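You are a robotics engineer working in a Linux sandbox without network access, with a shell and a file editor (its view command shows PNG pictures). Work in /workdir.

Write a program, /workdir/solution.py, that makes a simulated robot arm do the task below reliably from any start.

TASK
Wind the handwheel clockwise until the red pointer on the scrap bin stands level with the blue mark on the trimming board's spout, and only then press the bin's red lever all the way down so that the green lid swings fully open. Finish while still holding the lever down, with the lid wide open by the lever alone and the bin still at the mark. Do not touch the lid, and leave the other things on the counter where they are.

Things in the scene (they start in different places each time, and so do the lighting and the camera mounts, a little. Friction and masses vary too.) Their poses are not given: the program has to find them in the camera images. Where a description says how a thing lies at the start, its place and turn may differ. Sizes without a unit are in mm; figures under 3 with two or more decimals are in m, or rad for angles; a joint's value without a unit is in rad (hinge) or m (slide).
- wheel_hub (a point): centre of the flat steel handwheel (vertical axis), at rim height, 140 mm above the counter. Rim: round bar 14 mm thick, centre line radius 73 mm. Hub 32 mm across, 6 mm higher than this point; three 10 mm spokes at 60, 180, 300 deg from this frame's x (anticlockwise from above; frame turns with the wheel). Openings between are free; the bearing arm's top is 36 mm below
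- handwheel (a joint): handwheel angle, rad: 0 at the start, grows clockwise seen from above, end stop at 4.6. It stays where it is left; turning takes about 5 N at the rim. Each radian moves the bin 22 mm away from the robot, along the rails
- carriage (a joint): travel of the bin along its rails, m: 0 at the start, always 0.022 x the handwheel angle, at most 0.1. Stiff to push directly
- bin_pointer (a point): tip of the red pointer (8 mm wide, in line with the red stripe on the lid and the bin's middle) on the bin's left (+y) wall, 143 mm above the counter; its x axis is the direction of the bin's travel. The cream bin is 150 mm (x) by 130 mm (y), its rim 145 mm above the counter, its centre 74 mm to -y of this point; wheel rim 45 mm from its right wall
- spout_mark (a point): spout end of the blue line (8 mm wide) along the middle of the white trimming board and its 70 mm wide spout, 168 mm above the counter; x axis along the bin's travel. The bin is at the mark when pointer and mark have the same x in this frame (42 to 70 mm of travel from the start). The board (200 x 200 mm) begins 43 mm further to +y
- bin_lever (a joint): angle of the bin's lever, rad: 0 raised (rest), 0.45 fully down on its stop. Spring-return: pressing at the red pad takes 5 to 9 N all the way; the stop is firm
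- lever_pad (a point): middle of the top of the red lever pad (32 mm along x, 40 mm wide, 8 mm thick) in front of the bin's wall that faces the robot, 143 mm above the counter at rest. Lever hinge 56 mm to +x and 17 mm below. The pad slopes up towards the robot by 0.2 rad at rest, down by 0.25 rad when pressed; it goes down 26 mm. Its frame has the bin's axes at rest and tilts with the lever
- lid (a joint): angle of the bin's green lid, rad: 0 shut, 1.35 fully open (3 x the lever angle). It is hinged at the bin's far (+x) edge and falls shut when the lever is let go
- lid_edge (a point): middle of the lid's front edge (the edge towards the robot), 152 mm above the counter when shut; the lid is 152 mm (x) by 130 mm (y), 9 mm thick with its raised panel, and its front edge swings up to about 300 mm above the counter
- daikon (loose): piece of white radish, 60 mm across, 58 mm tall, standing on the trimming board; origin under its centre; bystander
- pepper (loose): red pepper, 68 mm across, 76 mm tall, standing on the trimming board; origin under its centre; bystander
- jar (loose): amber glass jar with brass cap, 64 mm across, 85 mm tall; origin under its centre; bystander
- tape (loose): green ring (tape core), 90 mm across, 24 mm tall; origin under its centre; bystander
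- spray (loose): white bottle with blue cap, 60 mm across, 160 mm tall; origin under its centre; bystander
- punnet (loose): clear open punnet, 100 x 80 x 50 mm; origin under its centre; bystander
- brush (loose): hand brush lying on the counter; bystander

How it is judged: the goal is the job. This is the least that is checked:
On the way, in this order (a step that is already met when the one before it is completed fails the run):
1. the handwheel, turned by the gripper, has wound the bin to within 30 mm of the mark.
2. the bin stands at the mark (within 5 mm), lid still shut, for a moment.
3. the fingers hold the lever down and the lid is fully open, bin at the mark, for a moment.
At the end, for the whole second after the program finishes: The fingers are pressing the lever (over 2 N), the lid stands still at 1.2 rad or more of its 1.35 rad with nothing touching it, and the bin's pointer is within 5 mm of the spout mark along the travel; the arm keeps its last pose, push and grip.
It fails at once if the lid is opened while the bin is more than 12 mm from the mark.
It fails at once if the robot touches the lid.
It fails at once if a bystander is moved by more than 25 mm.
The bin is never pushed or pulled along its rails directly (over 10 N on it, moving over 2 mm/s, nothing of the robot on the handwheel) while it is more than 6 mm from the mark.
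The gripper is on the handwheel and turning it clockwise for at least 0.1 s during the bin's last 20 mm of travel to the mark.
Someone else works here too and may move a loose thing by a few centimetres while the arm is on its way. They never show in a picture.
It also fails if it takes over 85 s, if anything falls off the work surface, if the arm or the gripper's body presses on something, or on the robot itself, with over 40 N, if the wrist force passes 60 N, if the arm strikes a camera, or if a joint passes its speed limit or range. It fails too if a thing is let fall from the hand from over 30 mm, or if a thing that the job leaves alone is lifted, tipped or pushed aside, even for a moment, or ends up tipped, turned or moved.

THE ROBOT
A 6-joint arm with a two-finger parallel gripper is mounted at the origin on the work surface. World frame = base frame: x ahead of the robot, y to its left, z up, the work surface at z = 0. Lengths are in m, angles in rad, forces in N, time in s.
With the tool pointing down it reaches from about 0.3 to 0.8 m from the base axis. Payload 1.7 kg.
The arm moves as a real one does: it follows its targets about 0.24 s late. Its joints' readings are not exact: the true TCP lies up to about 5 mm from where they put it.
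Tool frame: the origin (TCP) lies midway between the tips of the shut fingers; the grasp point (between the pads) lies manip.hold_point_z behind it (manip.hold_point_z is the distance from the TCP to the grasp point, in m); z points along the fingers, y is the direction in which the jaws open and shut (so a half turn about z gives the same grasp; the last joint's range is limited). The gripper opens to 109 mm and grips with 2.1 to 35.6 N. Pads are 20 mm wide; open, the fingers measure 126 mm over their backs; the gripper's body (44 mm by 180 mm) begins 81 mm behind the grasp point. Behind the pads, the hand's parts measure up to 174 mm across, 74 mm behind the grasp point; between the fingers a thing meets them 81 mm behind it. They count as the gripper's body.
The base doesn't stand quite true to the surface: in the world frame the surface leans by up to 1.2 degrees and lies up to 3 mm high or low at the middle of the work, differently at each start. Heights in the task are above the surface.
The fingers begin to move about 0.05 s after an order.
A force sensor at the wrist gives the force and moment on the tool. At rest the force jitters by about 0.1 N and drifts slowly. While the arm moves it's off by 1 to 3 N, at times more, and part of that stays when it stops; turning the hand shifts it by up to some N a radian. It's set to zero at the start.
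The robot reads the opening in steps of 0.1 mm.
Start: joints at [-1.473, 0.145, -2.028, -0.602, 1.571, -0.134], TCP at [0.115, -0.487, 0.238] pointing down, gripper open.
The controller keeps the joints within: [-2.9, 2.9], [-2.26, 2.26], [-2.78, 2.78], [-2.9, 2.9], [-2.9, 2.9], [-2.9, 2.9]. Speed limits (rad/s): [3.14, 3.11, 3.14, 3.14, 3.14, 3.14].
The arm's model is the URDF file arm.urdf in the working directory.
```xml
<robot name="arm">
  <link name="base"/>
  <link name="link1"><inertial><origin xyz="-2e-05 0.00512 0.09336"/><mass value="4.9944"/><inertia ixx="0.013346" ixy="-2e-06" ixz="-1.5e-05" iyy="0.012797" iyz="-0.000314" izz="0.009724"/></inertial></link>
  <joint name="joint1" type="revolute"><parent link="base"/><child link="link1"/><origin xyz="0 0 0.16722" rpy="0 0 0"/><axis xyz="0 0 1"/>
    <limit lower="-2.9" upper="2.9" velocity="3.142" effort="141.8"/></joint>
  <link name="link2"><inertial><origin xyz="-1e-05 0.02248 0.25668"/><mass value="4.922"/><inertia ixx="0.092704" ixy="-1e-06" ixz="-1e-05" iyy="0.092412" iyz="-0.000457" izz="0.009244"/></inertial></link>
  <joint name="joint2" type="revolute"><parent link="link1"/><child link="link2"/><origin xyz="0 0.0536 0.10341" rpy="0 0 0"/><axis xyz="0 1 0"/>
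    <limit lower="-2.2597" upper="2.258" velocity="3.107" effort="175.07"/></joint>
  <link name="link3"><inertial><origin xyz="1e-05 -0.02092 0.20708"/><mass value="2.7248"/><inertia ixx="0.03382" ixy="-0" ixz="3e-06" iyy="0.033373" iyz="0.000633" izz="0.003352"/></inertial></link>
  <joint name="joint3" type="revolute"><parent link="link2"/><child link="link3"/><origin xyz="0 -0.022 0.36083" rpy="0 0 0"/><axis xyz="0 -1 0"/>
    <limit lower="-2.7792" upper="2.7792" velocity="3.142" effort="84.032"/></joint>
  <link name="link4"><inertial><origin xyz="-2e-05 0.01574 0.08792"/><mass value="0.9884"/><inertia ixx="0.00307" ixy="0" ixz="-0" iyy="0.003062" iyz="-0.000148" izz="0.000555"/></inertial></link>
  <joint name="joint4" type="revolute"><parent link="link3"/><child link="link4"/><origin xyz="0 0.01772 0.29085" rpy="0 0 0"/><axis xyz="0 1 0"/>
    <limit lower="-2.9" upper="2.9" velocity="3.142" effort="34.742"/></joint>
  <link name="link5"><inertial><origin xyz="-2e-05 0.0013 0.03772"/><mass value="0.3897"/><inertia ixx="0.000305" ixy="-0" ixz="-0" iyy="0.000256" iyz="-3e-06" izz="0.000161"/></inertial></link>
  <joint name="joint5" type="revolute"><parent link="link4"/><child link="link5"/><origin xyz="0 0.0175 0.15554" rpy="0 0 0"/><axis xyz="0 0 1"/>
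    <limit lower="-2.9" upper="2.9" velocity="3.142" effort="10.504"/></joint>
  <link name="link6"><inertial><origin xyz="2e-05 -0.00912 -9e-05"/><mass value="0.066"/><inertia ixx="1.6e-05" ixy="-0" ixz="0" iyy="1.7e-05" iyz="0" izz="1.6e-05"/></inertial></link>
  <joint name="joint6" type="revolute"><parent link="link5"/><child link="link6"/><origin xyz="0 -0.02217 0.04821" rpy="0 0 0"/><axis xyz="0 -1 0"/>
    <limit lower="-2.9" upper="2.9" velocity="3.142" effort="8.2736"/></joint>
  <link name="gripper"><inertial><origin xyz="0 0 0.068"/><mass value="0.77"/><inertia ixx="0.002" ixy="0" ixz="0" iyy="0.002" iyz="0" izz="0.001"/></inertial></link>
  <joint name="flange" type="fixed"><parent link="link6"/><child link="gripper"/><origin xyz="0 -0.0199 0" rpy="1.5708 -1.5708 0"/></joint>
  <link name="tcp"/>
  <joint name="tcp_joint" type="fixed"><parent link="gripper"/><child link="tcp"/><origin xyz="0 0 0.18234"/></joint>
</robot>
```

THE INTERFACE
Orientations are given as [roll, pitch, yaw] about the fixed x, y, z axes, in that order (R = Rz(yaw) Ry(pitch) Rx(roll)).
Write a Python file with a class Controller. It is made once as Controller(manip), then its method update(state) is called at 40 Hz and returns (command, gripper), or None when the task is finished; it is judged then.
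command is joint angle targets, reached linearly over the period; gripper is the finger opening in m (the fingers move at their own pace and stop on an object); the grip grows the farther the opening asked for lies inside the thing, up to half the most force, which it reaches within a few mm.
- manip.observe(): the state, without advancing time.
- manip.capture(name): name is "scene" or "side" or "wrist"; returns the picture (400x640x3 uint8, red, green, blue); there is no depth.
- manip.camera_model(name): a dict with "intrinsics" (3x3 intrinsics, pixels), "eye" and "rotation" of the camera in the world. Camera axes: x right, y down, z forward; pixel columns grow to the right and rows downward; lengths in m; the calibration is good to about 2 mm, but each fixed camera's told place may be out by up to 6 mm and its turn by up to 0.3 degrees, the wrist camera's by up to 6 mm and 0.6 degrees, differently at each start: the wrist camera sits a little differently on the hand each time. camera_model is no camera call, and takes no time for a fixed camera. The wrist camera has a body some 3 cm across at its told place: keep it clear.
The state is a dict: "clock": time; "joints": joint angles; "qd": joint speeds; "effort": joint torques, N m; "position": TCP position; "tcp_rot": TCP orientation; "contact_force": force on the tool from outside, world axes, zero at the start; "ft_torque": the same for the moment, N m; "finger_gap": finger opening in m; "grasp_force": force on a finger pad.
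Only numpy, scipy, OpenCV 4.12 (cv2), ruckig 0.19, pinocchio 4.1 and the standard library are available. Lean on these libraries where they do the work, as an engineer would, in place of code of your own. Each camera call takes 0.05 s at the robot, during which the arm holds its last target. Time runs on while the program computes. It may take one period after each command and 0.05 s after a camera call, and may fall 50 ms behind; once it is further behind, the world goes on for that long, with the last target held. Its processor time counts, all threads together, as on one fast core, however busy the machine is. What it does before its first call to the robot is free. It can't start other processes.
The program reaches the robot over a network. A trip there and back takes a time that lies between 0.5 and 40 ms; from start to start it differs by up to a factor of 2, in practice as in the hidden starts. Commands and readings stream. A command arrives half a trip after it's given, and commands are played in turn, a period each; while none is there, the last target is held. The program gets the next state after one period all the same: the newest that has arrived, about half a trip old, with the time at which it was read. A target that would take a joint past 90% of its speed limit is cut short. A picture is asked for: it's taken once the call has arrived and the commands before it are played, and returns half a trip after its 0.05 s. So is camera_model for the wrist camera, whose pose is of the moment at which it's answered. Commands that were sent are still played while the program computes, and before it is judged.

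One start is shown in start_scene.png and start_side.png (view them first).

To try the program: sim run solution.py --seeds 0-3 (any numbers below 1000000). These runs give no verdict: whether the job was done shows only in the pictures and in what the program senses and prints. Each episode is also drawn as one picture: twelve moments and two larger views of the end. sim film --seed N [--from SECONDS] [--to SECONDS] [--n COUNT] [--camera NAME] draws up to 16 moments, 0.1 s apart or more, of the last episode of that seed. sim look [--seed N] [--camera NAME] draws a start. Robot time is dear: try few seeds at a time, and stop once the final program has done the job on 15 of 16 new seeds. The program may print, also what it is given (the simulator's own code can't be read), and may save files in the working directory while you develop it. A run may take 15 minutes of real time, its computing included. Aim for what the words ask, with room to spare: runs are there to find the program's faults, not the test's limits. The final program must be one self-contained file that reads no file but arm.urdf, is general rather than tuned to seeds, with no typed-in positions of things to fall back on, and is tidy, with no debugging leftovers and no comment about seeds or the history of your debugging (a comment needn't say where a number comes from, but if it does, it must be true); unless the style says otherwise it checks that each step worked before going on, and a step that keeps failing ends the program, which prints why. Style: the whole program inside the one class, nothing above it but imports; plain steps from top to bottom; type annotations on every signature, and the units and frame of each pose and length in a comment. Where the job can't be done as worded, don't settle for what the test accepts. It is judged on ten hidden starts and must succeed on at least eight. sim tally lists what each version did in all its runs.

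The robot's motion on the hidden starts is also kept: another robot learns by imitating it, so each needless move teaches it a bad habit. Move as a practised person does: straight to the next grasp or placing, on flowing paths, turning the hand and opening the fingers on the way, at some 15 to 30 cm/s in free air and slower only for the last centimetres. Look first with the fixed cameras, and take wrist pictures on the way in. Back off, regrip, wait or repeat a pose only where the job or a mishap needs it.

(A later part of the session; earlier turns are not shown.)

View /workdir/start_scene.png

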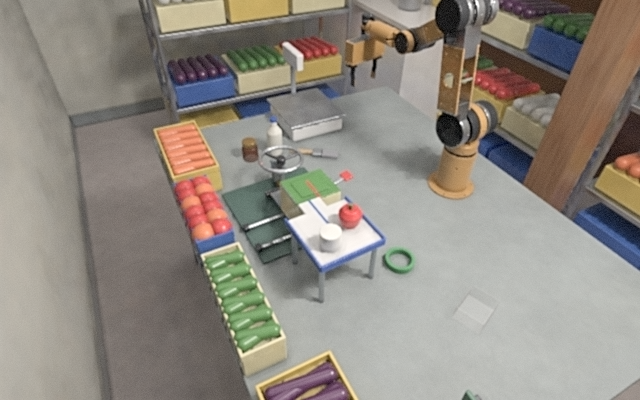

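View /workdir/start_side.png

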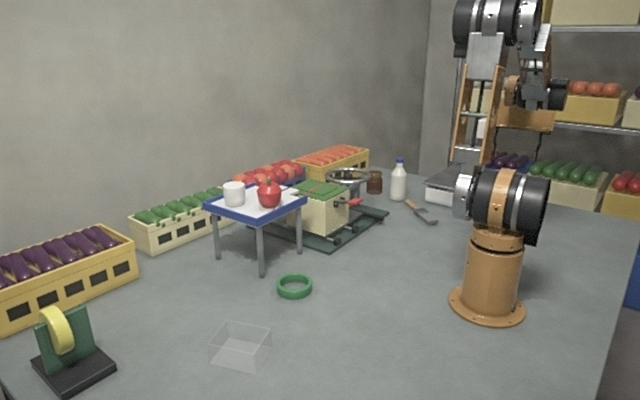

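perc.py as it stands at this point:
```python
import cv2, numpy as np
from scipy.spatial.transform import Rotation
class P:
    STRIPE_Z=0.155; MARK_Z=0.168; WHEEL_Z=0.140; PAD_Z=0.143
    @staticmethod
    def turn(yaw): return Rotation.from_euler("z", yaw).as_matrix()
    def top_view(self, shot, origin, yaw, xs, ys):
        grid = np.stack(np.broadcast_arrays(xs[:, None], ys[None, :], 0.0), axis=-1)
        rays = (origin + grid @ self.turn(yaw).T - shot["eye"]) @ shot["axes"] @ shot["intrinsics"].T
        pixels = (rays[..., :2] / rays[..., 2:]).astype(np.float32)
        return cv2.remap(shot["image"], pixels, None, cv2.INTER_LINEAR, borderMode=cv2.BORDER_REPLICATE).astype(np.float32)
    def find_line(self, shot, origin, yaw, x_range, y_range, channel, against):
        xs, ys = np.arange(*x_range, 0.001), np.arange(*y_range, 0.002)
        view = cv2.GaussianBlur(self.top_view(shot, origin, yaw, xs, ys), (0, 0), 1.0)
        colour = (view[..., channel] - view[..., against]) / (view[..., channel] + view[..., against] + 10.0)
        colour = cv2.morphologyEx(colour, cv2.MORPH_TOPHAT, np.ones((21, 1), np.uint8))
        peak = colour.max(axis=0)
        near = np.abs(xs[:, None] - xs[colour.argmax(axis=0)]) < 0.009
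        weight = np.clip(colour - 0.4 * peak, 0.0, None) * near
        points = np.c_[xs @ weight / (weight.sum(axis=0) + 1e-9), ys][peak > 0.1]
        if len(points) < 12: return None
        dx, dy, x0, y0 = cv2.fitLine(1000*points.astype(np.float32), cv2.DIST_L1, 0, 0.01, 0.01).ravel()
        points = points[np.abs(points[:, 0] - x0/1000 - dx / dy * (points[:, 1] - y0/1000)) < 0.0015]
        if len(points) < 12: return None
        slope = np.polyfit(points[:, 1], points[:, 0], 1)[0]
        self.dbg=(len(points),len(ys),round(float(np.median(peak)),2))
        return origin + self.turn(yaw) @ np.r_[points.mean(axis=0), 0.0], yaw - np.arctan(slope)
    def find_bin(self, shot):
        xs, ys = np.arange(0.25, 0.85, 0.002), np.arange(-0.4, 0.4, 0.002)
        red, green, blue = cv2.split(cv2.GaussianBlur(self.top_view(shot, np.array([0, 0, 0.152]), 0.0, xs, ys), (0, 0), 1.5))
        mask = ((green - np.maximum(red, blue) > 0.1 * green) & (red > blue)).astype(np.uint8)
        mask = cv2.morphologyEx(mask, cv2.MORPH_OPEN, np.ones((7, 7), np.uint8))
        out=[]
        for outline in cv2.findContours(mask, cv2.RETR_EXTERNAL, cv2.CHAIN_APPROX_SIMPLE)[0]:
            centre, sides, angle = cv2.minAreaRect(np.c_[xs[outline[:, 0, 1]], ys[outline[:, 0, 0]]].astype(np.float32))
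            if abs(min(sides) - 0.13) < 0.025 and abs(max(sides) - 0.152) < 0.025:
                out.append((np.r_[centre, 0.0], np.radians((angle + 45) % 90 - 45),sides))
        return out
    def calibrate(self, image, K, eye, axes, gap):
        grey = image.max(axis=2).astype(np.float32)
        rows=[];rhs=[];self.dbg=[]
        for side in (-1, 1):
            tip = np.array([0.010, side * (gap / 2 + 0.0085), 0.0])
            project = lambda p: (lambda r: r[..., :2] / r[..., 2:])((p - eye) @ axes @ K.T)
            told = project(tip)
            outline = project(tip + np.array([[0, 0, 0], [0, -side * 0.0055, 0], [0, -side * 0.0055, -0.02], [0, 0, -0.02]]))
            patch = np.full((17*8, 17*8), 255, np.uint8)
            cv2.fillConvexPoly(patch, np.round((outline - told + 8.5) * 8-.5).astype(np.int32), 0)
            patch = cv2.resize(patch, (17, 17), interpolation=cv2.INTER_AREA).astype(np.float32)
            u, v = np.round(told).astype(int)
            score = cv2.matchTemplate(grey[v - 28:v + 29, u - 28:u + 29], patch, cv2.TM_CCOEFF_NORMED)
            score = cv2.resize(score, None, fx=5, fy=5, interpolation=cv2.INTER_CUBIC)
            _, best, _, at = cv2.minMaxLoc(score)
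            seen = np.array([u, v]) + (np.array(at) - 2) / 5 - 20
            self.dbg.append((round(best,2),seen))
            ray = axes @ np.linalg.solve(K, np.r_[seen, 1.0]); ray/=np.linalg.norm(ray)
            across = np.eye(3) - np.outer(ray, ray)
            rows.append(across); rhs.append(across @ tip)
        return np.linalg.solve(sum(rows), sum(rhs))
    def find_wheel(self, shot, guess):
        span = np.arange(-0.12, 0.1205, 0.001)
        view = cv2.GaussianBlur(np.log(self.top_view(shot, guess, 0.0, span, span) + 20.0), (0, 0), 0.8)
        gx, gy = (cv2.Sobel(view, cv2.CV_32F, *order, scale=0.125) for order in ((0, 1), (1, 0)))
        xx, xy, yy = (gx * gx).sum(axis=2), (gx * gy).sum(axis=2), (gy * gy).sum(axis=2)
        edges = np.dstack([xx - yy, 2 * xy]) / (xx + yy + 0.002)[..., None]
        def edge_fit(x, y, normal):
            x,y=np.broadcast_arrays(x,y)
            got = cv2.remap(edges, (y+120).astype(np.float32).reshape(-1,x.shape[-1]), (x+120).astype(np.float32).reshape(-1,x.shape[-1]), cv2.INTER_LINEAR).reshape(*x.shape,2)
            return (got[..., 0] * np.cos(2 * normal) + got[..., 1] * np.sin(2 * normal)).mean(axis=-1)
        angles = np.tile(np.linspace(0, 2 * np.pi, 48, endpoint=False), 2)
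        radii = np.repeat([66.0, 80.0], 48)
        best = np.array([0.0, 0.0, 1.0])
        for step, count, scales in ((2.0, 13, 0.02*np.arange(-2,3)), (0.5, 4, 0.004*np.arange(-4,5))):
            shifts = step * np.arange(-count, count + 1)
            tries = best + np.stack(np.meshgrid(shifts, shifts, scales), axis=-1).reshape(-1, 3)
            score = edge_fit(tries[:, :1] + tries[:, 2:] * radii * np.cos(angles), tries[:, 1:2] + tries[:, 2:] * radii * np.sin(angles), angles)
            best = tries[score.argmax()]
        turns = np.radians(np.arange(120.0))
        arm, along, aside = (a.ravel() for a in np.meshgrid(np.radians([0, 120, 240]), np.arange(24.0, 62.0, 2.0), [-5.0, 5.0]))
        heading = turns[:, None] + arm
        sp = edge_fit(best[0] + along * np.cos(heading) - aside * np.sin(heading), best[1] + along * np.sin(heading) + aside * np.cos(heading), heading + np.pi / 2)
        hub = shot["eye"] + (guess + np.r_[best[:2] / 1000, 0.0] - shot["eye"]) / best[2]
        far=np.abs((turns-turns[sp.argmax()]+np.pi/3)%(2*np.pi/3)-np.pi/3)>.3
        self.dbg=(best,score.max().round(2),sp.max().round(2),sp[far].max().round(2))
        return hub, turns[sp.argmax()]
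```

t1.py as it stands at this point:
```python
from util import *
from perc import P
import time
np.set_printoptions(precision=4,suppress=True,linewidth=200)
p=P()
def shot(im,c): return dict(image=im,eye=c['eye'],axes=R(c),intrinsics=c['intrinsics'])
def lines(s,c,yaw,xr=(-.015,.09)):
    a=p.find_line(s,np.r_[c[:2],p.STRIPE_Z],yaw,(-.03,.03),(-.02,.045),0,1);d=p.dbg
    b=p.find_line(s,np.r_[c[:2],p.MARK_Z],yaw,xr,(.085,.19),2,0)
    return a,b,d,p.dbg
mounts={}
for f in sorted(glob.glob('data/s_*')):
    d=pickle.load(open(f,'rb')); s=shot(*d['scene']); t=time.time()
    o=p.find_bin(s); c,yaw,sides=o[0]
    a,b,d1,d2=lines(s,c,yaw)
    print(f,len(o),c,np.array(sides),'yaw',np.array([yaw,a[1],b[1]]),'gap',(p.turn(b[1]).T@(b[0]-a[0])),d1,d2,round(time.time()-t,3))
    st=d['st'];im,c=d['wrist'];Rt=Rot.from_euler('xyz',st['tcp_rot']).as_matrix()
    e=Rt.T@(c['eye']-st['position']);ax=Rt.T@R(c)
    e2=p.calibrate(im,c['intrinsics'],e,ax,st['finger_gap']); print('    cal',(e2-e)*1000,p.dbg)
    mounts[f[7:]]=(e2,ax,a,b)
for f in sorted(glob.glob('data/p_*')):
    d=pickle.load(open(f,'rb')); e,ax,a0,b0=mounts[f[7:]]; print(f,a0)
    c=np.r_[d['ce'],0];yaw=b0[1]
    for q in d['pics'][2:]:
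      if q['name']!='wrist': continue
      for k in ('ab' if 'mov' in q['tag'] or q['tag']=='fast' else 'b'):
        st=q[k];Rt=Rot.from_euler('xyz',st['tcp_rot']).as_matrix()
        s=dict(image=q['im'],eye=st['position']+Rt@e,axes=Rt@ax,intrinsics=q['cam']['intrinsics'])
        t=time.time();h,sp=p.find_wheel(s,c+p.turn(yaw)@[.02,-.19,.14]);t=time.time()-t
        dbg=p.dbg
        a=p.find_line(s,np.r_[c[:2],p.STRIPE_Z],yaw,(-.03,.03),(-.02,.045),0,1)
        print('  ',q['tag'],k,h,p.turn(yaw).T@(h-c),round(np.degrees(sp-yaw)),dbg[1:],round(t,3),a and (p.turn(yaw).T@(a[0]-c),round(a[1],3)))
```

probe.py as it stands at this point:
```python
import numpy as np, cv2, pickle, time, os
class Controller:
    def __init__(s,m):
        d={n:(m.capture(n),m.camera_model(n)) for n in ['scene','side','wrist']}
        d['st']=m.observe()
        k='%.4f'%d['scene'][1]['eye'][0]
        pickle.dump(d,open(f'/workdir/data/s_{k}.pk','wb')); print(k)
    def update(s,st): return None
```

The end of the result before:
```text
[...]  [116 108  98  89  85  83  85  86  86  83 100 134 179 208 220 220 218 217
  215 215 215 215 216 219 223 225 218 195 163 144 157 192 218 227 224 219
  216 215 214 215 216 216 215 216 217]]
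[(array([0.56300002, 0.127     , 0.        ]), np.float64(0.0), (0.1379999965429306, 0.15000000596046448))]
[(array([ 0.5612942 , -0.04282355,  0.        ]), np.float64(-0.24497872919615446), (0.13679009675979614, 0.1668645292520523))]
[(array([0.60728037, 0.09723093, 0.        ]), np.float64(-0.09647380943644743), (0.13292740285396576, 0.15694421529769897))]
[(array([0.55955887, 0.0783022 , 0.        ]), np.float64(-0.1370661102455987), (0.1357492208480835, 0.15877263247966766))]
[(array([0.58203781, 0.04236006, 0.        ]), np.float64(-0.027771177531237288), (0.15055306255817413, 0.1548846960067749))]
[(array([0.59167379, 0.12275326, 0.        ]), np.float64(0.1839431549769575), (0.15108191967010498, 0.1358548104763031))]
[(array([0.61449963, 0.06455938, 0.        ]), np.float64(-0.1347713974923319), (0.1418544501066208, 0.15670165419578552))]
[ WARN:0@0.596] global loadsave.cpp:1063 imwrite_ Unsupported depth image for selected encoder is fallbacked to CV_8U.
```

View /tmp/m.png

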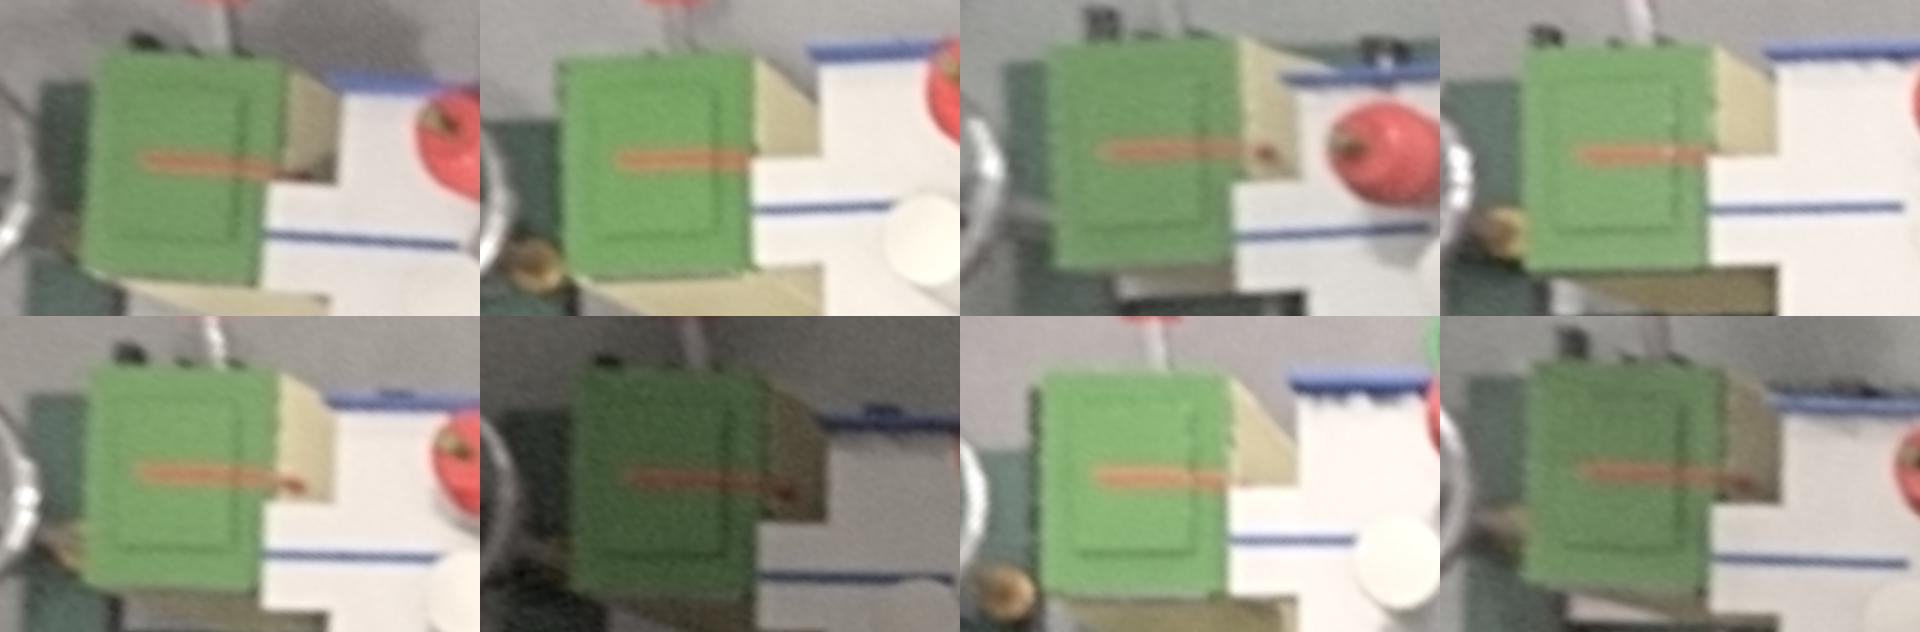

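```bash
cd /workdir; python3 - <<'E'
s=open('perc.py').read()
s=s.replace("y_range, channel, against)","y_range, tint)")
s=s.replace("colour = (view[..., channel] - view[..., against]) / (view[..., channel] + view[..., against] + 10.0)","colour = np.log(view + 5.0) @ np.float32(tint)")
s=s.replace("peak > 0.1]","peak > 0.15]").replace("> 0.1 * green","> 0.14 * green")
open('perc.py','w').write(s)
s=open('t1.py').read()
s=s.replace(",0,1)",",(1,-1,0))").replace(",2,0)",",(-1.5,0,1))").replace("xr=(-.015,.09)","xr=(.015,.1)").replace("(.085,.19)","(.085,.18)")
s=s.replace("    a,b,d1,d2=lines(s,c,yaw)\n","    a,b,d1,d2=lines(s,c,yaw)\n    a,b,d1,d2=lines(s,c,b[1])\n")
open('t1.py','w').write(s)
E
python3 t1.py
```

```text
data/s_0.9908.pk 1 [0.5575 0.0153 0.    ] [0.1376 0.1489] yaw [-0.1107 -0.1175 -0.1073] gap [0.05  0.12  0.013] (33, 33, 0.31) (48, 48, 0.42) 0.04
    cal [1.3986 1.4612 0.4357] [(0.91, array([184.6, 242.8])), (0.98, array([407.4, 242. ]))]
data/s_1.0043.pk 1 [0.563 0.126 0.   ] [0.136 0.146] yaw [0.     0.0188 0.0378] gap [0.0436 0.118  0.013 ] (33, 33, 0.32) (46, 48, 0.42) 0.023
    cal [ 0.6325 -0.0344  1.6815] [(0.97, array([186.2, 242.4])), (0.97, array([410.8, 241.8]))]
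data/s_1.0062.pk 1 [ 0.5603 -0.0417  0.    ] [0.131  0.1541] yaw [-0.1974 -0.2097 -0.1935] gap [0.0654 0.12   0.013 ] (33, 33, 0.28) (48, 48, 0.4) 0.021
    cal [ 4.3592 -1.6407  0.8599] [(0.96, array([190.4, 248.2])), (0.97, array([412.6, 246.8]))]
data/s_1.0125.pk 1 [0.6071 0.0959 0.    ] [0.1304 0.1499] yaw [-0.0855 -0.0933 -0.0767] gap [0.0438 0.12   0.013 ] (33, 33, 0.31) (48, 48, 0.4) 0.02
    cal [-3.4421 -1.5673 -3.0843] [(0.98, array([191.4, 231.6])), (0.98, array([411.8, 232.4]))]
data/s_1.0216.pk 1 [0.5583 0.0769 0.    ] [0.1325 0.148 ] yaw [-0.1543 -0.1753 -0.1584] gap [0.0581 0.12   0.013 ] (33, 33, 0.32) (48, 48, 0.41) 0.02
    cal [ 5.342  -1.1071 -1.5479] [(0.9, array([191.4, 246.6])), (0.98, array([410.4, 247.8]))]
data/s_1.0219.pk 1 [0.5828 0.0448 0.    ] [0.1369 0.1471] yaw [-0.0512 -0.0648 -0.0469] gap [0.0701 0.119  0.013 ] (32, 33, 0.31) (48, 48, 0.5) 0.02
    cal [ 1.1306 -1.9749  3.6067] [(0.98, array([188.4, 244.6])), (0.97, array([415.2, 244.2]))]
data/s_1.0247.pk 1 [0.5916 0.1218 0.    ] [0.145  0.1327] yaw [0.1882 0.1603 0.1828] gap [0.0508 0.112  0.013 ] (33, 33, 0.3) (40, 48, 0.37) 0.021
    cal [3.3073 4.2343 0.8494] [(0.93, array([179.8, 246.4])), (0.96, array([402.4, 245.2]))]
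data/s_1.0337.pk 1 [0.6135 0.0668 0.    ] [0.1278 0.144 ] yaw [-0.1453 -0.184  -0.1685] gap [0.0597 0.12   0.013 ] (33, 33, 0.28) (48, 48, 0.4) 0.023
    cal [ 0.0276 -0.1556 -5.4636] [(0.96, array([191.2, 236.6])), (0.96, array([407.6, 235.2]))]
data/p_1.0062.pk (array([ 0.5608, -0.0295,  0.155 ]), np.float64(-0.20974289624944187))
   wheel_mov a [ 0.5437 -0.222   0.1449] [ 0.0172 -0.1795  0.1449] 60 (np.float64(0.64), np.float64(0.53), np.float64(0.21)) 0.032 (array([0.0045, 0.019 , 0.155 ]), np.float64(-0.19))
   wheel_mov b [ 0.5447 -0.2215  0.1449] [ 0.0181 -0.1788  0.1449] 58 (np.float64(0.63), np.float64(0.49), np.float64(0.23)) 0.028 (array([0.0051, 0.019 , 0.155 ]), np.float64(-0.187))
   wheel b [ 0.5438 -0.2221  0.1459] [ 0.0173 -0.1797  0.1459] 61 (np.float64(0.68), np.float64(0.49), np.float64(0.21)) 0.029 (array([0.0045, 0.019 , 0.155 ]), np.float64(-0.191))
   wheel_low b [ 0.5439 -0.222   0.1425] [ 0.0174 -0.1795  0.1425] 60 (np.float64(0.64), np.float64(0.56), np.float64(0.21)) 0.03 (array([0.0035, 0.019 , 0.155 ]), np.float64(-0.194))
   fast a [ 0.5439 -0.224   0.139 ] [ 0.0178 -0.1815  0.139 ] 59 (np.float64(0.66), np.float64(0.77), np.float64(0.18)) 0.032 (array([0.0097, 0.015 , 0.155 ]), np.float64(-0.203))
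   fast b [ 0.5414 -0.2066  0.141 ] [ 0.012  -0.1649  0.141 ] 59 (np.float64(0.65), np.float64(0.78), np.float64(0.19)) 0.03 (array([0.0025, 0.024 , 0.155 ]), np.float64(-0.203))
   pad_mov a [ 0.5421 -0.2268  0.1348] [ 0.0166 -0.1846  0.1348] 60 (np.float64(0.49), np.float64(0.69), np.float64(0.15)) 0.032 (array([0.0104, 0.014 , 0.155 ]), np.float64(-0.212))
   pad_mov b [ 0.5412 -0.2204  0.1369] [ 0.0144 -0.1785  0.1369] 59 (np.float64(0.49), np.float64(0.8), np.float64(0.15)) 0.029 (array([0.0082, 0.016 , 0.155 ]), np.float64(-0.211))
   pad b [ 0.5423 -0.2256  0.1347] [ 0.0166 -0.1834  0.1347] 60 (np.float64(0.5), np.float64(0.79), np.float64(0.15)) 0.032 (array([0.01 , 0.014, 0.155]), np.float64(-0.21))
data/p_1.0219.pk (array([0.5843, 0.0577, 0.155 ]), np.float64(-0.06480012921885926))
   wheel_mov a [ 0.5808 -0.1371  0.1439] [ 0.0066 -0.1813  0.1439] 60 (np.float64(0.64), np.float64(0.55), np.float64(0.21)) 0.032 (array([-0.0036,  0.016 ,  0.155 ]), np.float64(-0.052))
   wheel_mov b [ 0.5818 -0.137   0.1439] [ 0.0076 -0.1812  0.1439] 60 (np.float64(0.64), np.float64(0.6), np.float64(0.2)) 0.032 (array([-0.0032,  0.016 ,  0.155 ]), np.float64(-0.05))
   wheel b [ 0.5809 -0.137   0.1439] [ 0.0067 -0.1812  0.1439] 60 (np.float64(0.62), np.float64(0.54), np.float64(0.2)) 0.033 (array([-0.0036,  0.016 ,  0.155 ]), np.float64(-0.051))
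   wheel_low b [ 0.5813 -0.1374  0.1425] [ 0.0072 -0.1815  0.1425] 59 (np.float64(0.58), np.float64(0.79), np.float64(0.19)) 0.028 (array([-0.0043,  0.016 ,  0.155 ]), np.float64(-0.055))
   fast a [ 0.5822 -0.1406  0.1439] [ 0.0082 -0.1847  0.1439] 60 (np.float64(0.74), np.float64(0.85), np.float64(0.14)) 0.03 (array([0.0003, 0.013 , 0.155 ]), np.float64(-0.058))
   fast b [ 0.5766 -0.1234  0.1449] [ 0.0018 -0.1678  0.1449] 60 (np.float64(0.76), np.float64(0.83), np.float64(0.14)) 0.029 (array([-0.0068,  0.022 ,  0.155 ]), np.float64(-0.059))
   pad_mov a [ 0.5802 -0.1391  0.145 ] [ 0.0061 -0.1833  0.145 ] 59 (np.float64(0.5), np.float64(0.71), np.float64(0.14)) 0.031 (array([0.0005, 0.012 , 0.155 ]), np.float64(-0.064))
   pad_mov b [ 0.5781 -0.1361  0.139 ] [ 0.0039 -0.1804  0.139 ] 60 (np.float64(0.51), np.float64(0.83), np.float64(0.14)) 0.028 (array([-0.0018,  0.015 ,  0.155 ]), np.float64(-0.062))
   pad b [ 0.5795 -0.1404  0.1379] [ 0.0054 -0.1846  0.1379] 60 (np.float64(0.5), np.float64(0.84), np.float64(0.16)) 0.028 (array([0.0002, 0.012 , 0.155 ]), np.float64(-0.064))
data/p_1.0247.pk (array([0.588 , 0.1334, 0.155 ]), np.float64(0.1602921757109058))
   wheel_mov a [ 0.6291 -0.0676  0.141 ] [ 0.0022 -0.1933  0.141 ] 58 (np.float64(0.58), np.float64(0.66), np.float64(0.25)) 0.02 (array([-0.0064,  0.01  ,  0.155 ]), np.float64(0.168))
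   wheel_mov b [ 0.6301 -0.0676  0.141 ] [ 0.0032 -0.1935  0.141 ] 58 (np.float64(0.59), np.float64(0.65), np.float64(0.26)) 0.02 (array([-0.0059,  0.011 ,  0.155 ]), np.float64(0.167))
   wheel b [ 0.6291 -0.0676  0.141 ] [ 0.0022 -0.1933  0.141 ] 58 (np.float64(0.61), np.float64(0.66), np.float64(0.23)) 0.022 (array([-0.0063,  0.01  ,  0.155 ]), np.float64(0.171))
   wheel_low b [ 0.6278 -0.0667  0.1383] [ 0.0011 -0.1921  0.1383] 55 (np.float64(0.55), np.float64(0.53), np.float64(0.2)) 0.026 (array([-0.0067,  0.012 ,  0.155 ]), np.float64(0.18))
   fast a [ 0.6296 -0.0698  0.1369] [ 0.0023 -0.1955  0.1369] 60 (np.float64(0.64), np.float64(0.81), np.float64(0.18)) 0.027 (array([-0.0045,  0.012 ,  0.155 ]), np.float64(0.168))
   fast b [ 0.6206 -0.0546  0.138 ] [-0.0038 -0.1789  0.138 ] 60 (np.float64(0.66), np.float64(0.82), np.float64(0.17)) 0.026 (array([-0.0121,  0.015 ,  0.155 ]), np.float64(0.173))
   pad_mov a [ 0.6288 -0.0705  0.1358] [ 0.0013 -0.1961  0.1358] 60 (np.float64(0.53), np.float64(0.78), np.float64(0.12)) 0.026 (array([-0.0055,  0.012 ,  0.155 ]), np.float64(0.176))
   pad_mov b [ 0.6258 -0.0665  0.1358] [-0.0009 -0.1916  0.1358] 60 (np.float64(0.53), np.float64(0.78), np.float64(0.12)) 0.028 (array([-0.0077,  0.012 ,  0.155 ]), np.float64(0.172))
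   pad b [ 0.628  -0.0697  0.1358] [ 0.0007 -0.1951  0.1358] 60 (np.float64(0.53), np.float64(0.79), np.float64(0.1)) 0.029 (array([-0.006,  0.012,  0.155]), np.float64(0.177))
```

```bash
cd /workdir; cat > solution.py <<'E'
from collections.abc import Callable, Generator
from typing import Any

import cv2
import numpy as np
import pinocchio as pin
import ruckig
from scipy.spatial.transform import Rotation


class Controller:
    """Winds the scrap bin to the spout's mark, then holds its lever down.

    The shut fingers dip into an opening of the handwheel and sweep a spoke round, while the
    scene camera compares the lid's red stripe with the board's blue line. They then press the
    lever, the hand leaning back so that it and its camera stay clear of the rising lid.

    Units: m, rad, N, s. Points and angles are in the world frame unless a comment says otherwise.
    Rig axes: x along the bin's travel, y to its left, z up; they are the world's, turned by self.yaw.
    A pose is [x, y, z, yaw, lean]: the TCP, the heading of the hand's camera side, and how far
    the top of the hand leans back from that heading.
    A shot is a picture with its camera: "image", "intrinsics", "eye" (m, world), "axes" (camera
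    to world), and "tcp" (m, world), where the hand was when it was taken.
    """

    Command = tuple[np.ndarray, float]  # joint targets (rad), finger opening (m)
    Shot = dict[str, np.ndarray]
    Steps = Generator[Command, None, Any]

    PERIOD = 0.025  # s between commands
    SHOT_TIME = 0.05  # s from a picture being taken to the call's end
    TRIES = 3

    # Heights above the counter, m.
    WHEEL_Z = 0.140
    PAD_Z = 0.143
    LID_Z = 0.152
    STRIPE_Z = 0.155
    MARK_Z = 0.168
    CRUISE_Z = 0.220  # of the TCP, over everything on the way

    # Where to start looking for the bin's neighbours: from the lid's centre, m, rig axes.
    WHEEL_FROM_BIN = np.array([0.01, -0.19, 0.0])  # before winding
    PAD_FROM_BIN = np.array([-0.135, 0.0, 0.0])

    TRAVEL_PER_RAD = 0.022  # m of bin travel for each radian of the wheel
    SPOKE_PITCH = 2 * np.pi / 3  # rad
    SPOKE_RADIUS = 0.005  # m
    TIP_HALF = np.array([0.010, 0.0085])  # m, half the shut fingertips along the tool's x and y
    SWEEP_RADIUS = 0.044  # m, from the hub to the fingers
    SWEEP_DEPTH = 0.014  # m, of the TCP below the spokes' centre lines
    LEVER_STROKE = 0.026  # m
    PRESS_LEAN = 0.25  # rad, which lays the fingertips flat on the pressed pad
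    HOLD_FORCE = 15.0  # N, well above the lever's spring

    # Weights on log red, green, blue that bring out each painted line.
    RED_ON_GREEN = (1.0, -1.0, 0.0)
    BLUE_ON_WHITE = (-1.5, 0.0, 1.0)

    def __init__(self, manip: Any) -> None:
        self.manip = manip
        self.model = pin.buildModelFromUrdf("arm.urdf")
        self.data = self.model.createData()
        self.tcp_frame = self.model.getFrameId("tcp")
        self.state = manip.observe()
        self.joints = np.array(self.state["joints"])  # rad, last commanded
        self.pose = np.r_[self.state["position"], self.state["tcp_rot"][2], 0.0]  # last commanded
        self.plan = np.zeros((0, 5))  # pose increments still to be played, one each period
        self.steps = self.job()

    def update(self, state: dict[str, Any]) -> Command | None:
        self.state = state
        try:
            return next(self.steps, None)
        except RuntimeError as why:
            print(f"Stopped: {why}")
            return None

    # ------------------------------------------------------------------ the job

    def job(self) -> Steps:
        self.survey()
        self.calibrate_wrist_camera()
        for _ in range(self.TRIES):
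            yield from self.enter_wheel()
            yield from self.wind_to_mark()
            yield from self.leave_wheel()
            pad, gap = yield from self.approach_lever()
            if abs(gap) < 0.0035:
                yield from self.press_lever(pad)
                print(f"Done: lever held down, lid open, bin {1000 * abs(gap):.1f} mm from the mark.")
                return
            # The close view overrules the far one: shift the scene camera's mark to agree with it.
            self.mark = self.mark + self.rig(gap - self.gap, 0.0, 0.0)
            self.gap = gap
        raise RuntimeError("the bin is still off the mark after winding again")

    def survey(self) -> None:
        """Finds the bin, the rails' direction and the mark with the scene camera."""
        for _ in range(self.TRIES):
            shot = self.shoot("scene")
            for centre, yaw in self.find_lids(shot):
                for _ in range(2):  # the second pass is square to the line found by the first
                    mark = self.find_mark(shot, centre + self.turn(yaw) @ [0.056, 0.0, 0.0], yaw, 0.04)
                    yaw = yaw if mark is None else mark[1]
                stripe = self.find_stripe(shot, centre, yaw)
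                if mark is None or stripe is None:
                    continue
                self.yaw, self.mark = yaw, mark[0]
                self.gap = self.along(self.mark - stripe[0])  # m of travel still to go
                self.goal = centre + self.rig(self.along(self.mark - centre), 0.0, 0.0)  # lid's centre at the mark
                self.hub = self.goal + self.rig(*self.WHEEL_FROM_BIN) + self.rig(-self.gap, 0.0, self.WHEEL_Z)
                if 0.03 < self.gap < 0.085:
                    return
        raise RuntimeError("the scene camera does not show the bin and the mark")

    def enter_wheel(self) -> Steps:
        """Dips the shut fingers into the wheel, just behind the spoke that points at the robot."""
        over = self.on_sweep(self.yaw + np.pi + 0.55)
        self.add_line(np.r_[over[:2], self.CRUISE_Z, self.yaw, 0.0], 0.28)
        yield from self.play(leave=0.25)
        self.hub, spoke = yield from self.look("wrist", self.find_wheel, "the handwheel")

        towards_robot = self.yaw + np.pi
        self.spoke = spoke + self.SPOKE_PITCH * round((towards_robot - spoke) / self.SPOKE_PITCH)
        self.angle = self.spoke + self.standoff(self.spoke, 0.007)  # of the fingers about the hub
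        entry = self.on_sweep(self.angle)
        self.add_line(np.r_[entry[:2], self.CRUISE_Z, self.yaw, 0.0], 0.2)
        yield from self.play(leave=0.5)
        self.add_line(np.r_[entry[:2], self.hub[2] + 0.02, self.yaw, 0.0], 0.18)
        yield from self.play(leave=0.35)
        self.add_line(np.r_[entry, self.yaw, 0.0], 0.07)
        if not (yield from self.play(leave=0.2, limit=15.0)):
            raise RuntimeError("the fingers met something on their way into the wheel")

    def wind_to_mark(self) -> Steps:
        """Sweeps the spoke round until the scene camera shows the stripe level with the mark."""
        pushing = 1.0  # 1: clockwise on self.spoke; -1: back, on the spoke behind the fingers
        for _ in range(self.TRIES + 1):
            pushing = np.sign(self.gap)
            self.spoke -= self.gap / self.TRAVEL_PER_RAD
            pushed = self.spoke if pushing > 0 else self.spoke + self.SPOKE_PITCH
            if self.gap > 0.02:
                # Aim a little short, and settle the rest from a picture taken while slowing down.
                self.add_sweep(pushed + self.standoff(pushed) + 0.15, 0.08)
                yield from self.play_sweep(leave=0.2)
                gap, tcp = yield from self.look("scene", self.find_gap, "the lid's stripe")
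                offset = tcp - self.hub
                angle = self.angle + (np.arctan2(offset[1], offset[0]) - self.angle + np.pi) % (2 * np.pi) - np.pi
                spoke = angle - self.standoff(angle - self.standoff(angle - 0.4))
                print("mid", gap, spoke - gap / self.TRAVEL_PER_RAD - self.spoke)
                self.spoke = pushed = spoke - gap / self.TRAVEL_PER_RAD
            self.add_sweep(pushed + pushing * self.standoff(pushed), 0.04)
            yield from self.play_sweep(leave=0.0)
            yield from self.settle()
            self.gap, _ = yield from self.look("scene", self.find_gap, "the lid's stripe")
            print("end", self.gap)
            if abs(self.gap) < 0.002:
                self.add_sweep(self.angle + pushing * 0.08, 0.04)  # ease off the spoke
                return
        raise RuntimeError("the wheel does not bring the bin to the mark")

    def leave_wheel(self) -> Steps:
        """Lifts the fingers out of the wheel."""
        self.add_line(np.r_[self.on_sweep(self.angle)[:2], self.CRUISE_Z, self.yaw, 0.0], 0.2)
        yield from self.play(leave=0.45)

    def approach_lever(self) -> Steps:
        """Goes over the lever. Returns its pad (m, world) and the bin's gap (m), seen by the wrist."""
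        over = self.goal + self.rig(*self.PAD_FROM_BIN)
        self.add_line(np.r_[over[:2], self.CRUISE_Z, self.yaw, self.PRESS_LEAN], 0.25)
        yield from self.play(leave=0.25)
        return (yield from self.look("wrist", self.find_pad, "the lever's pad"))

    def press_lever(self, pad: np.ndarray) -> Steps:
        """Presses the pad (m, world) down to its stop and leans on it with HOLD_FORCE."""
        hand = [self.yaw, self.PRESS_LEAN]
        self.add_line(np.r_[pad[:2], self.CRUISE_Z, hand], 0.2)
        yield from self.play(leave=0.5)
        self.add_line(np.r_[pad[:2], pad[2] + 0.015, hand], 0.18)
        yield from self.play(leave=0.35)
        self.add_line(np.r_[pad[:2], pad[2] - 0.015, hand], 0.05)
        yield from self.play(leave=0.2)
        print("pad", pad)
        for _ in range(200):
            if self.state["contact_force"][2] > 16:
                break
            self.pose[2] -= 0.005 * self.PERIOD
            yield self.command()
        for _ in range(60):
            yield self.command()

    # ------------------------------------------------------------------ geometry

    @staticmethod
    def turn(yaw: float) -> np.ndarray:
        """Rotation by yaw (rad) about the vertical."""
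        return pin.rpy.rpyToMatrix(0.0, 0.0, yaw)

    def rig(self, x: float, y: float, z: float) -> np.ndarray:
        """A vector in rig axes (m), given in world axes."""
        return self.turn(self.yaw) @ [x, y, z]

    def along(self, vector: np.ndarray) -> float:
        """The part of a world vector (m) that lies along the bin's travel."""
        return float(vector @ self.rig(1.0, 0.0, 0.0))

    def on_sweep(self, angle: float) -> np.ndarray:
        """The TCP (m, world) inside the wheel at an angle (rad, anticlockwise) about the hub."""
        return self.hub + self.turn(angle) @ [self.SWEEP_RADIUS, 0.0, -self.SWEEP_DEPTH]

    def standoff(self, spoke: float, clearance: float = 0.0) -> float:
        """The angle about the hub (rad) between a spoke (rad) and fingers clearance (m) from it."""
        across = self.TIP_HALF @ np.abs([np.sin(spoke - self.yaw), np.cos(spoke - self.yaw)])
        return float(np.arcsin((across + self.SPOKE_RADIUS + clearance) / self.SWEEP_RADIUS))

    # ------------------------------------------------------------------ motion

    def add_leg(self, path: Callable[[float], np.ndarray], length: float, speed: float) -> None:
        """Lays a rest-to-rest move over the plan, so that it blends with what is left of it.

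        path gives a pose for each fraction of the length (m); speed is the top speed (m/s).
        """
        if length < 1e-5:
            return
        request, timing = ruckig.InputParameter(1), ruckig.Trajectory(1)
        request.target_position = [length]
        request.max_velocity, request.max_acceleration, request.max_jerk = [speed], [0.6], [4.0]
        ruckig.Ruckig(1).calculate(request, timing)
        times = np.minimum(np.arange(0.0, timing.duration + self.PERIOD, self.PERIOD), timing.duration)
        leg = np.diff([path(timing.at_time(time)[0][0] / length) for time in times], axis=0)
        self.plan = np.pad(self.plan, ((0, max(0, len(leg) - len(self.plan))), (0, 0)))
        self.plan[:len(leg)] += leg

    def add_line(self, pose: np.ndarray, speed: float) -> None:
        """Plans a straight move (m/s) from the plan's end to a pose."""
        change = pose - self.pose - self.plan.sum(axis=0)
        length = max(np.linalg.norm(change[:3]), 0.2 * np.linalg.norm(change[3:]))
        self.add_leg(lambda part: part * change, length, speed)

    def add_sweep(self, angle: float, speed: float) -> None:
        """Plans an arc (m/s) about the hub from self.angle to another angle (rad)."""
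        start, change = self.angle, angle - self.angle
        self.add_leg(lambda part: np.r_[self.on_sweep(start + part * change), 0.0, 0.0],
                     abs(change) * self.SWEEP_RADIUS, speed)
        self.angle = angle

    def command(self) -> Command:
        """Advances the plan by one period; returns the joints for that pose, with shut fingers."""
        self.pose, self.plan = self.pose + self.plan[:1].sum(axis=0), self.plan[1:]
        target = pin.SE3(pin.rpy.rpyToMatrix(np.pi, -self.pose[4], self.pose[3]), self.pose[:3])
        for _ in range(3):
            error = pin.log6(self.tool_at(self.joints).actInv(target)).vector
            jacobian = pin.computeFrameJacobian(self.model, self.data, self.joints, self.tcp_frame)
            self.joints = self.joints + np.linalg.solve(jacobian, error)
        return self.joints, 0.0

    def tool_at(self, joints: np.ndarray) -> pin.SE3:
        """The tool frame in the world (m) for joint angles (rad)."""
        pin.framesForwardKinematics(self.model, self.data, joints)
        return self.data.oMf[self.tcp_frame].copy()

    def play(self, leave: float, limit: float = 25.0) -> Steps:
        """Plays the plan but for its last leave (s). Returns False if the force passes limit (N)."""
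        while len(self.plan) > round(leave / self.PERIOD):
            if np.linalg.norm(self.state["contact_force"]) > limit:
                self.plan = self.plan[:0]
                self.pose[:3] = self.state["position"]
                yield self.command()
                return False
            yield self.command()
        return True

    def play_sweep(self, leave: float) -> Steps:
        if not (yield from self.play(leave, 35.0)):
            raise RuntimeError("the wheel is jammed")

    def settle(self) -> Steps:
        """Waits, for half a second at most, until the arm has caught up with its target."""
        for _ in range(20):
            if np.linalg.norm(self.state["position"] - self.pose[:3]) < 0.0015:
                return
            yield self.command()

    # ------------------------------------------------------------------ pictures

    def shoot(self, name: str) -> Shot:
        """Takes a picture, with the hand's place interpolated to the moment of taking."""
        before = self.manip.observe()
        image = self.manip.capture(name)
        after = self.manip.observe()
        part = max(0.0, 1.0 - self.SHOT_TIME / max(after["clock"] - before["clock"], self.SHOT_TIME))
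        tool = self.tool_at(before["joints"] + part * (after["joints"] - before["joints"]))
        if name == "wrist":
            intrinsics, camera = self.wrist_intrinsics, tool * self.wrist_mount
        else:
            intrinsics, camera = self.told_camera(name)
        return {"image": image, "intrinsics": intrinsics, "eye": camera.translation.copy(),
                "axes": camera.rotation.copy(), "tcp": tool.translation.copy()}

    def told_camera(self, name: str) -> tuple[np.ndarray, pin.SE3]:
        """A camera's intrinsics (pixels) and its told frame in the world (m)."""
        told = self.manip.camera_model(name)
        axes = Rotation.from_euler("xyz", told["rotation"]).as_matrix()
        return np.array(told["intrinsics"]), pin.SE3(axes, np.array(told["eye"]))

    def look(self, name: str, find: Callable[[Shot], Any], what: str) -> Steps:
        """Returns what find sees in a picture; if it sees nothing, comes to rest and looks again."""
        for _ in range(self.TRIES):
            found = find(self.shoot(name))
            if found is not None:
                return found
            yield from self.play(leave=0.0)
            yield from self.settle()
        raise RuntimeError(f"the {name} camera does not show {what}")

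    def calibrate_wrist_camera(self) -> None:
        """Corrects the wrist camera's told place on the hand from where it sees the open fingertips."""
        self.wrist_intrinsics, camera = self.told_camera("wrist")
        self.wrist_mount = self.tool_at(self.state["joints"]).actInv(camera)  # m, tool frame
        grey = self.manip.capture("wrist").max(axis=2).astype(np.float32)
        eye, axes = self.wrist_mount.translation, self.wrist_mount.rotation
        rows, sides = [], []
        for side in (-1.0, 1.0):
            # The black flank of a finger, from its outer corner at the tip: m, tool frame.
            corner = np.array([self.TIP_HALF[0], side * (self.state["finger_gap"] / 2 + self.TIP_HALF[1]), 0.0])
            flank = corner + np.array([[0, 0, 0], [0, -0.0055, 0], [0, -0.0055, -0.02], [0, 0, -0.02]]) * [1, side, 1]
            rays = (flank - eye) @ axes @ self.wrist_intrinsics.T
            outline = rays[:, :2] / rays[:, 2:]  # pixels
            drawn = np.full((136, 136), 255, np.uint8)  # 17 pixels square, drawn 8 times enlarged
            cv2.fillConvexPoly(drawn, np.round(8 * (outline - outline[0]) + 67.5).astype(np.int32), 0)
            pattern = cv2.resize(drawn, (17, 17), interpolation=cv2.INTER_AREA).astype(np.float32)
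            u, v = np.round(outline[0]).astype(int)
            match = cv2.matchTemplate(grey[v - 28:v + 29, u - 28:u + 29], pattern, cv2.TM_CCOEFF_NORMED)
            _, best, _, place = cv2.minMaxLoc(cv2.resize(match, None, fx=5, fy=5, interpolation=cv2.INTER_CUBIC))
            if best < 0.75:
                return  # the told place is coarser, but good enough
            pixel = np.array([u, v]) + (np.array(place) - 2) / 5 - 20
            ray = axes @ np.linalg.solve(self.wrist_intrinsics, np.r_[pixel, 1.0])
            rows.append(pin.skew(ray))
            sides.append(np.cross(ray, corner))
        seen = np.linalg.lstsq(np.vstack(rows), np.concatenate(sides), rcond=None)[0]
        if np.linalg.norm(seen - eye) < 0.012:
            self.wrist_mount = pin.SE3(axes, seen)

    def top_view(self, shot: Shot, origin: np.ndarray, yaw: float, xs: np.ndarray, ys: np.ndarray) -> np.ndarray:
        """The picture resampled on the level plane through origin (m, world).

        Rows are xs and columns ys (m), along axes turned by yaw (rad) from the world's.
        """
        to_pixels = shot["intrinsics"] @ shot["axes"].T
        plane = np.c_[self.turn(yaw)[:, :2], origin - shot["eye"]]
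        grid = np.array([[0.0, xs[1] - xs[0], xs[0]], [ys[1] - ys[0], 0.0, ys[0]], [0.0, 0.0, 1.0]])
        view = cv2.warpPerspective(shot["image"], to_pixels @ plane @ grid, (len(ys), len(xs)),
                                   flags=cv2.INTER_LINEAR | cv2.WARP_INVERSE_MAP, borderMode=cv2.BORDER_REPLICATE)
        return view.astype(np.float32)

    @staticmethod
    def find_boxes(mask: np.ndarray, xs: np.ndarray, ys: np.ndarray, size: tuple[float, float],
                   slack: float) -> list[tuple[np.ndarray, float]]:
        """Centre (m) and turn (rad), in a top view's axes, of each patch within slack (m) of size (m)."""
        mask = cv2.morphologyEx(mask.astype(np.uint8), cv2.MORPH_OPEN, np.ones((7, 7), np.uint8))
        boxes = []
        for outline in cv2.findContours(mask, cv2.RETR_EXTERNAL, cv2.CHAIN_APPROX_SIMPLE)[0]:
            corners = np.c_[xs[outline[:, 0, 1]], ys[outline[:, 0, 0]]].astype(np.float32)
            centre, sides, degrees = cv2.minAreaRect(corners)
            if np.abs(np.sort(sides) - np.sort(size)).max() < slack:
                boxes.append((np.r_[centre, 0.0], np.radians((degrees + 45.0) % 90.0 - 45.0)))
        return boxes

    @staticmethod
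    def lid_green(view: np.ndarray) -> np.ndarray:
        """Where a view has the lid's yellowish green."""
        red, green, blue = cv2.split(cv2.GaussianBlur(view, (0, 0), 1.5))
        return (green - np.maximum(red, blue) > 0.14 * green) & (red > blue)

    def find_lids(self, shot: Shot) -> list[tuple[np.ndarray, float]]:
        """Centre (m, world, at z = 0) and yaw (rad) of each lid-sized green patch within reach."""
        xs, ys = np.arange(0.25, 0.85, 0.002), np.arange(-0.5, 0.5, 0.002)
        view = self.top_view(shot, np.array([0.0, 0.0, self.LID_Z]), 0.0, xs, ys)
        return self.find_boxes(self.lid_green(view), xs, ys, (0.152, 0.130), 0.03)

    def find_line(self, shot: Shot, origin: np.ndarray, yaw: float, reach: float, span: tuple[float, float],
                  tint: tuple[float, float, float]) -> tuple[np.ndarray, float] | None:
        """A painted line that runs across the rails: a point on it (m, world) and the rails' yaw (rad).

        It is sought level with origin (m, world), within reach (m) of it along yaw, over span (m) across.
        """
        xs, ys = np.arange(-reach, reach, 0.001), np.arange(*span, 0.002)
        view = cv2.GaussianBlur(self.top_view(shot, origin, yaw, xs, ys), (0, 0), 1.0)
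        ridge = cv2.morphologyEx(np.log(view + 5.0) @ np.float32(tint), cv2.MORPH_TOPHAT, np.ones((21, 1), np.uint8))
        peak = ridge.max(axis=0)
        weight = np.clip(ridge - 0.4 * peak, 0.0, None) * (np.abs(xs[:, None] - xs[ridge.argmax(axis=0)]) < 0.009)
        points = np.c_[xs @ weight / (weight.sum(axis=0) + 1e-9), ys][peak > 0.15]
        if len(points) < 12:
            return None
        dx, dy, x0, y0 = cv2.fitLine(np.float32(1000 * points), cv2.DIST_L1, 0, 0.01, 0.01).ravel()  # mm
        points = points[np.abs((1000 * points - [x0, y0]) @ [dy, -dx]) < 1.5]
        if len(points) < 12:
            return None
        slope = np.polyfit(points[:, 1], points[:, 0], 1)[0]
        return origin + self.turn(yaw) @ np.r_[points.mean(axis=0), 0.0], yaw - float(np.arctan(slope))

    def find_stripe(self, shot: Shot, centre: np.ndarray, yaw: float,
                    reach: float = 0.03) -> tuple[np.ndarray, float] | None:
        """The red stripe within reach (m) of a lid's expected centre (m, world; z: the counter's)."""
        return self.find_line(shot, centre + [0.0, 0.0, self.STRIPE_Z], yaw, reach, (-0.02, 0.045), self.RED_ON_GREEN)

    def find_mark(self, shot: Shot, centre: np.ndarray, yaw: float,
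                  reach: float = 0.025) -> tuple[np.ndarray, float] | None:
        """The blue line within reach (m) of level with a lid's centre (m, world; z: the counter's)."""
        return self.find_line(shot, centre + [0.0, 0.0, self.MARK_Z], yaw, reach, (0.085, 0.18), self.BLUE_ON_WHITE)

    def find_gap(self, shot: Shot) -> tuple[float, np.ndarray] | None:
        """The travel still to go (m) in a scene picture, and the TCP (m, world) at that moment."""
        stripe = self.find_stripe(shot, self.goal + self.rig(-0.025, 0.0, 0.0), self.yaw, 0.06)
        return None if stripe is None else (self.along(self.mark - stripe[0]), shot["tcp"])

    def find_wheel(self, shot: Shot) -> tuple[np.ndarray, float] | None:
        """The hub (m, world) and one spoke's heading (rad), from edges near self.hub in a wrist picture."""
        span = np.arange(-120, 121) / 1000  # below, places are in mm from self.hub, world axes
        view = cv2.GaussianBlur(np.log(self.top_view(shot, self.hub, 0.0, span, span) + 20.0), (0, 0), 0.8)
        gx, gy = (cv2.Sobel(view, cv2.CV_32F, *order, scale=0.125) for order in ((0, 1), (1, 0)))
        xx, xy, yy = (gx * gx).sum(axis=2), (gx * gy).sum(axis=2), (gy * gy).sum(axis=2)
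        edges = np.dstack([xx - yy, 2 * xy]) / (xx + yy + 0.002)[..., None]  # doubled angle: either polarity

        def fit(places: np.ndarray, normals: np.ndarray) -> np.ndarray:
            """How well each row of places (x + iy, mm) lies on edges with these unit normals: -1 to 1."""
            found = cv2.remap(edges, np.float32(places.imag + 120), np.float32(places.real + 120), cv2.INTER_LINEAR)
            return (found[..., 0] * (normals ** 2).real + found[..., 1] * (normals ** 2).imag).mean(axis=1)

        outward = np.tile(np.exp(2j * np.pi * np.arange(48) / 48), 2)
        rim = np.repeat([66.0, 80.0], 48) * outward  # its inner and outer edges
        centre, scale = 0j, 1.0
        for shifts, growths in ((np.arange(-28, 29, 2), np.linspace(-0.04, 0.04, 5)),
                                (np.linspace(-2, 2, 9), np.linspace(-0.016, 0.016, 9))):
            dx, dy, grow = (part.reshape(-1, 1) for part in np.meshgrid(shifts, shifts, growths))
            centres, scales = centre + dx + 1j * dy, scale + grow
            rim_fit = fit(centres + scales * rim, outward)
            centre, scale = centres[rim_fit.argmax(), 0], scales[rim_fit.argmax(), 0]

        headings = np.radians(np.arange(120.0))
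        spoke, radius, aside = (part.ravel() for part in np.meshgrid(
            self.SPOKE_PITCH * np.arange(3), np.arange(24.0, 62.0, 2.0), [-5.0, 5.0]))
        directions = np.exp(1j * (headings[:, None] + spoke))
        spoke_fit = fit(centre + scale * directions * (radius + 1j * aside), 1j * directions)
        print("wheel", centre, scale, rim_fit.max(), spoke_fit.max(), np.degrees(headings[spoke_fit.argmax()] - self.yaw))
        if rim_fit.max() < 0.35 or spoke_fit.max() < 0.3:
            return None
        # A rim that looks too large is nearer than the plane it was drawn on.
        drawn = self.hub + np.array([centre.real, centre.imag, 0.0]) / 1000
        return shot["eye"] + (drawn - shot["eye"]) / scale, float(headings[spoke_fit.argmax()])

    def find_pad(self, shot: Shot) -> tuple[np.ndarray, float] | None:
        """The middle of the lever's pad (m, world) and the travel still to go (m), in a wrist picture."""
        centre = self.goal + [0.0, 0.0, self.hub[2] - self.WHEEL_Z]  # z: the counter's, as seen at the wheel
        expected = centre + self.rig(*self.PAD_FROM_BIN) + [0.0, 0.0, self.PAD_Z]
        span = np.arange(-0.055, 0.055, 0.0005)
        red, green, blue = cv2.split(cv2.GaussianBlur(self.top_view(shot, expected, self.yaw, span, span), (0, 0), 1.5))
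        pads = self.find_boxes(red - np.maximum(green, blue) > 0.25 * red + 3.0, span, span, (0.032, 0.040), 0.008)
        if not pads:
            return None
        stripe, mark = self.find_stripe(shot, centre, self.yaw), self.find_mark(shot, centre, self.yaw)
        print("pads", pads, stripe, mark, self.yaw)
        # Something on the board may hide the line from here; the scene camera's reading then stands.
        gap = self.gap if stripe is None or mark is None else self.along(mark[0] - stripe[0])
        print("wrist gap", gap)
        return expected + self.rig(*pads[0][0]), gap
E
cat > mkdev.py <<'E'
s=open('solution.py').read()
s=s.replace('class Controller:','class Base:')+'''

import pickle
class Controller(Base):
    def __init__(self, manip):
        self.log=[]; self.shots=[]
        super().__init__(manip)
    def shoot(self, name):
        s=super().shoot(name); self.shots.append((name,self.state['clock'],s)); return s
    def update(self, state):
        r=super().update(state)
        self.log.append((state,self.pose.copy()))
        if r is None:
            k='%.4f'%self.shots[0][2]['eye'][0]; print('key',k,'t',round(state['clock'],2))
            pickle.dump(dict(log=self.log,shots=self.shots,v={k:v for k,v in vars(self).items() if isinstance(v,(float,np.ndarray))}),open('/workdir/data/r_%s.pk'%k,'wb'))
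        return r
'''
open('dev.py','w').write(s)
E
python3 mkdev.py; sim run dev.py --seeds 0
```

```text
seed 0: ran (6.68 s)
  peaks (forces smoothed over 0.04 s; joint_speed as a share of its limit): {'wrist_N': 21.0, 'joint_speed': 0.2}
  printed:
    wheel (15+11j) 1.0 0.6760902640551579 0.6638735571912239 58.08502724705802
    mid 0.01638046996931752 -0.06217496796730093
    Stopped: the wheel is jammed
    key 1.0062 t 5.38
seed 0 drawn, picture: /workdir/pics/film_13_0.png
1 run
```

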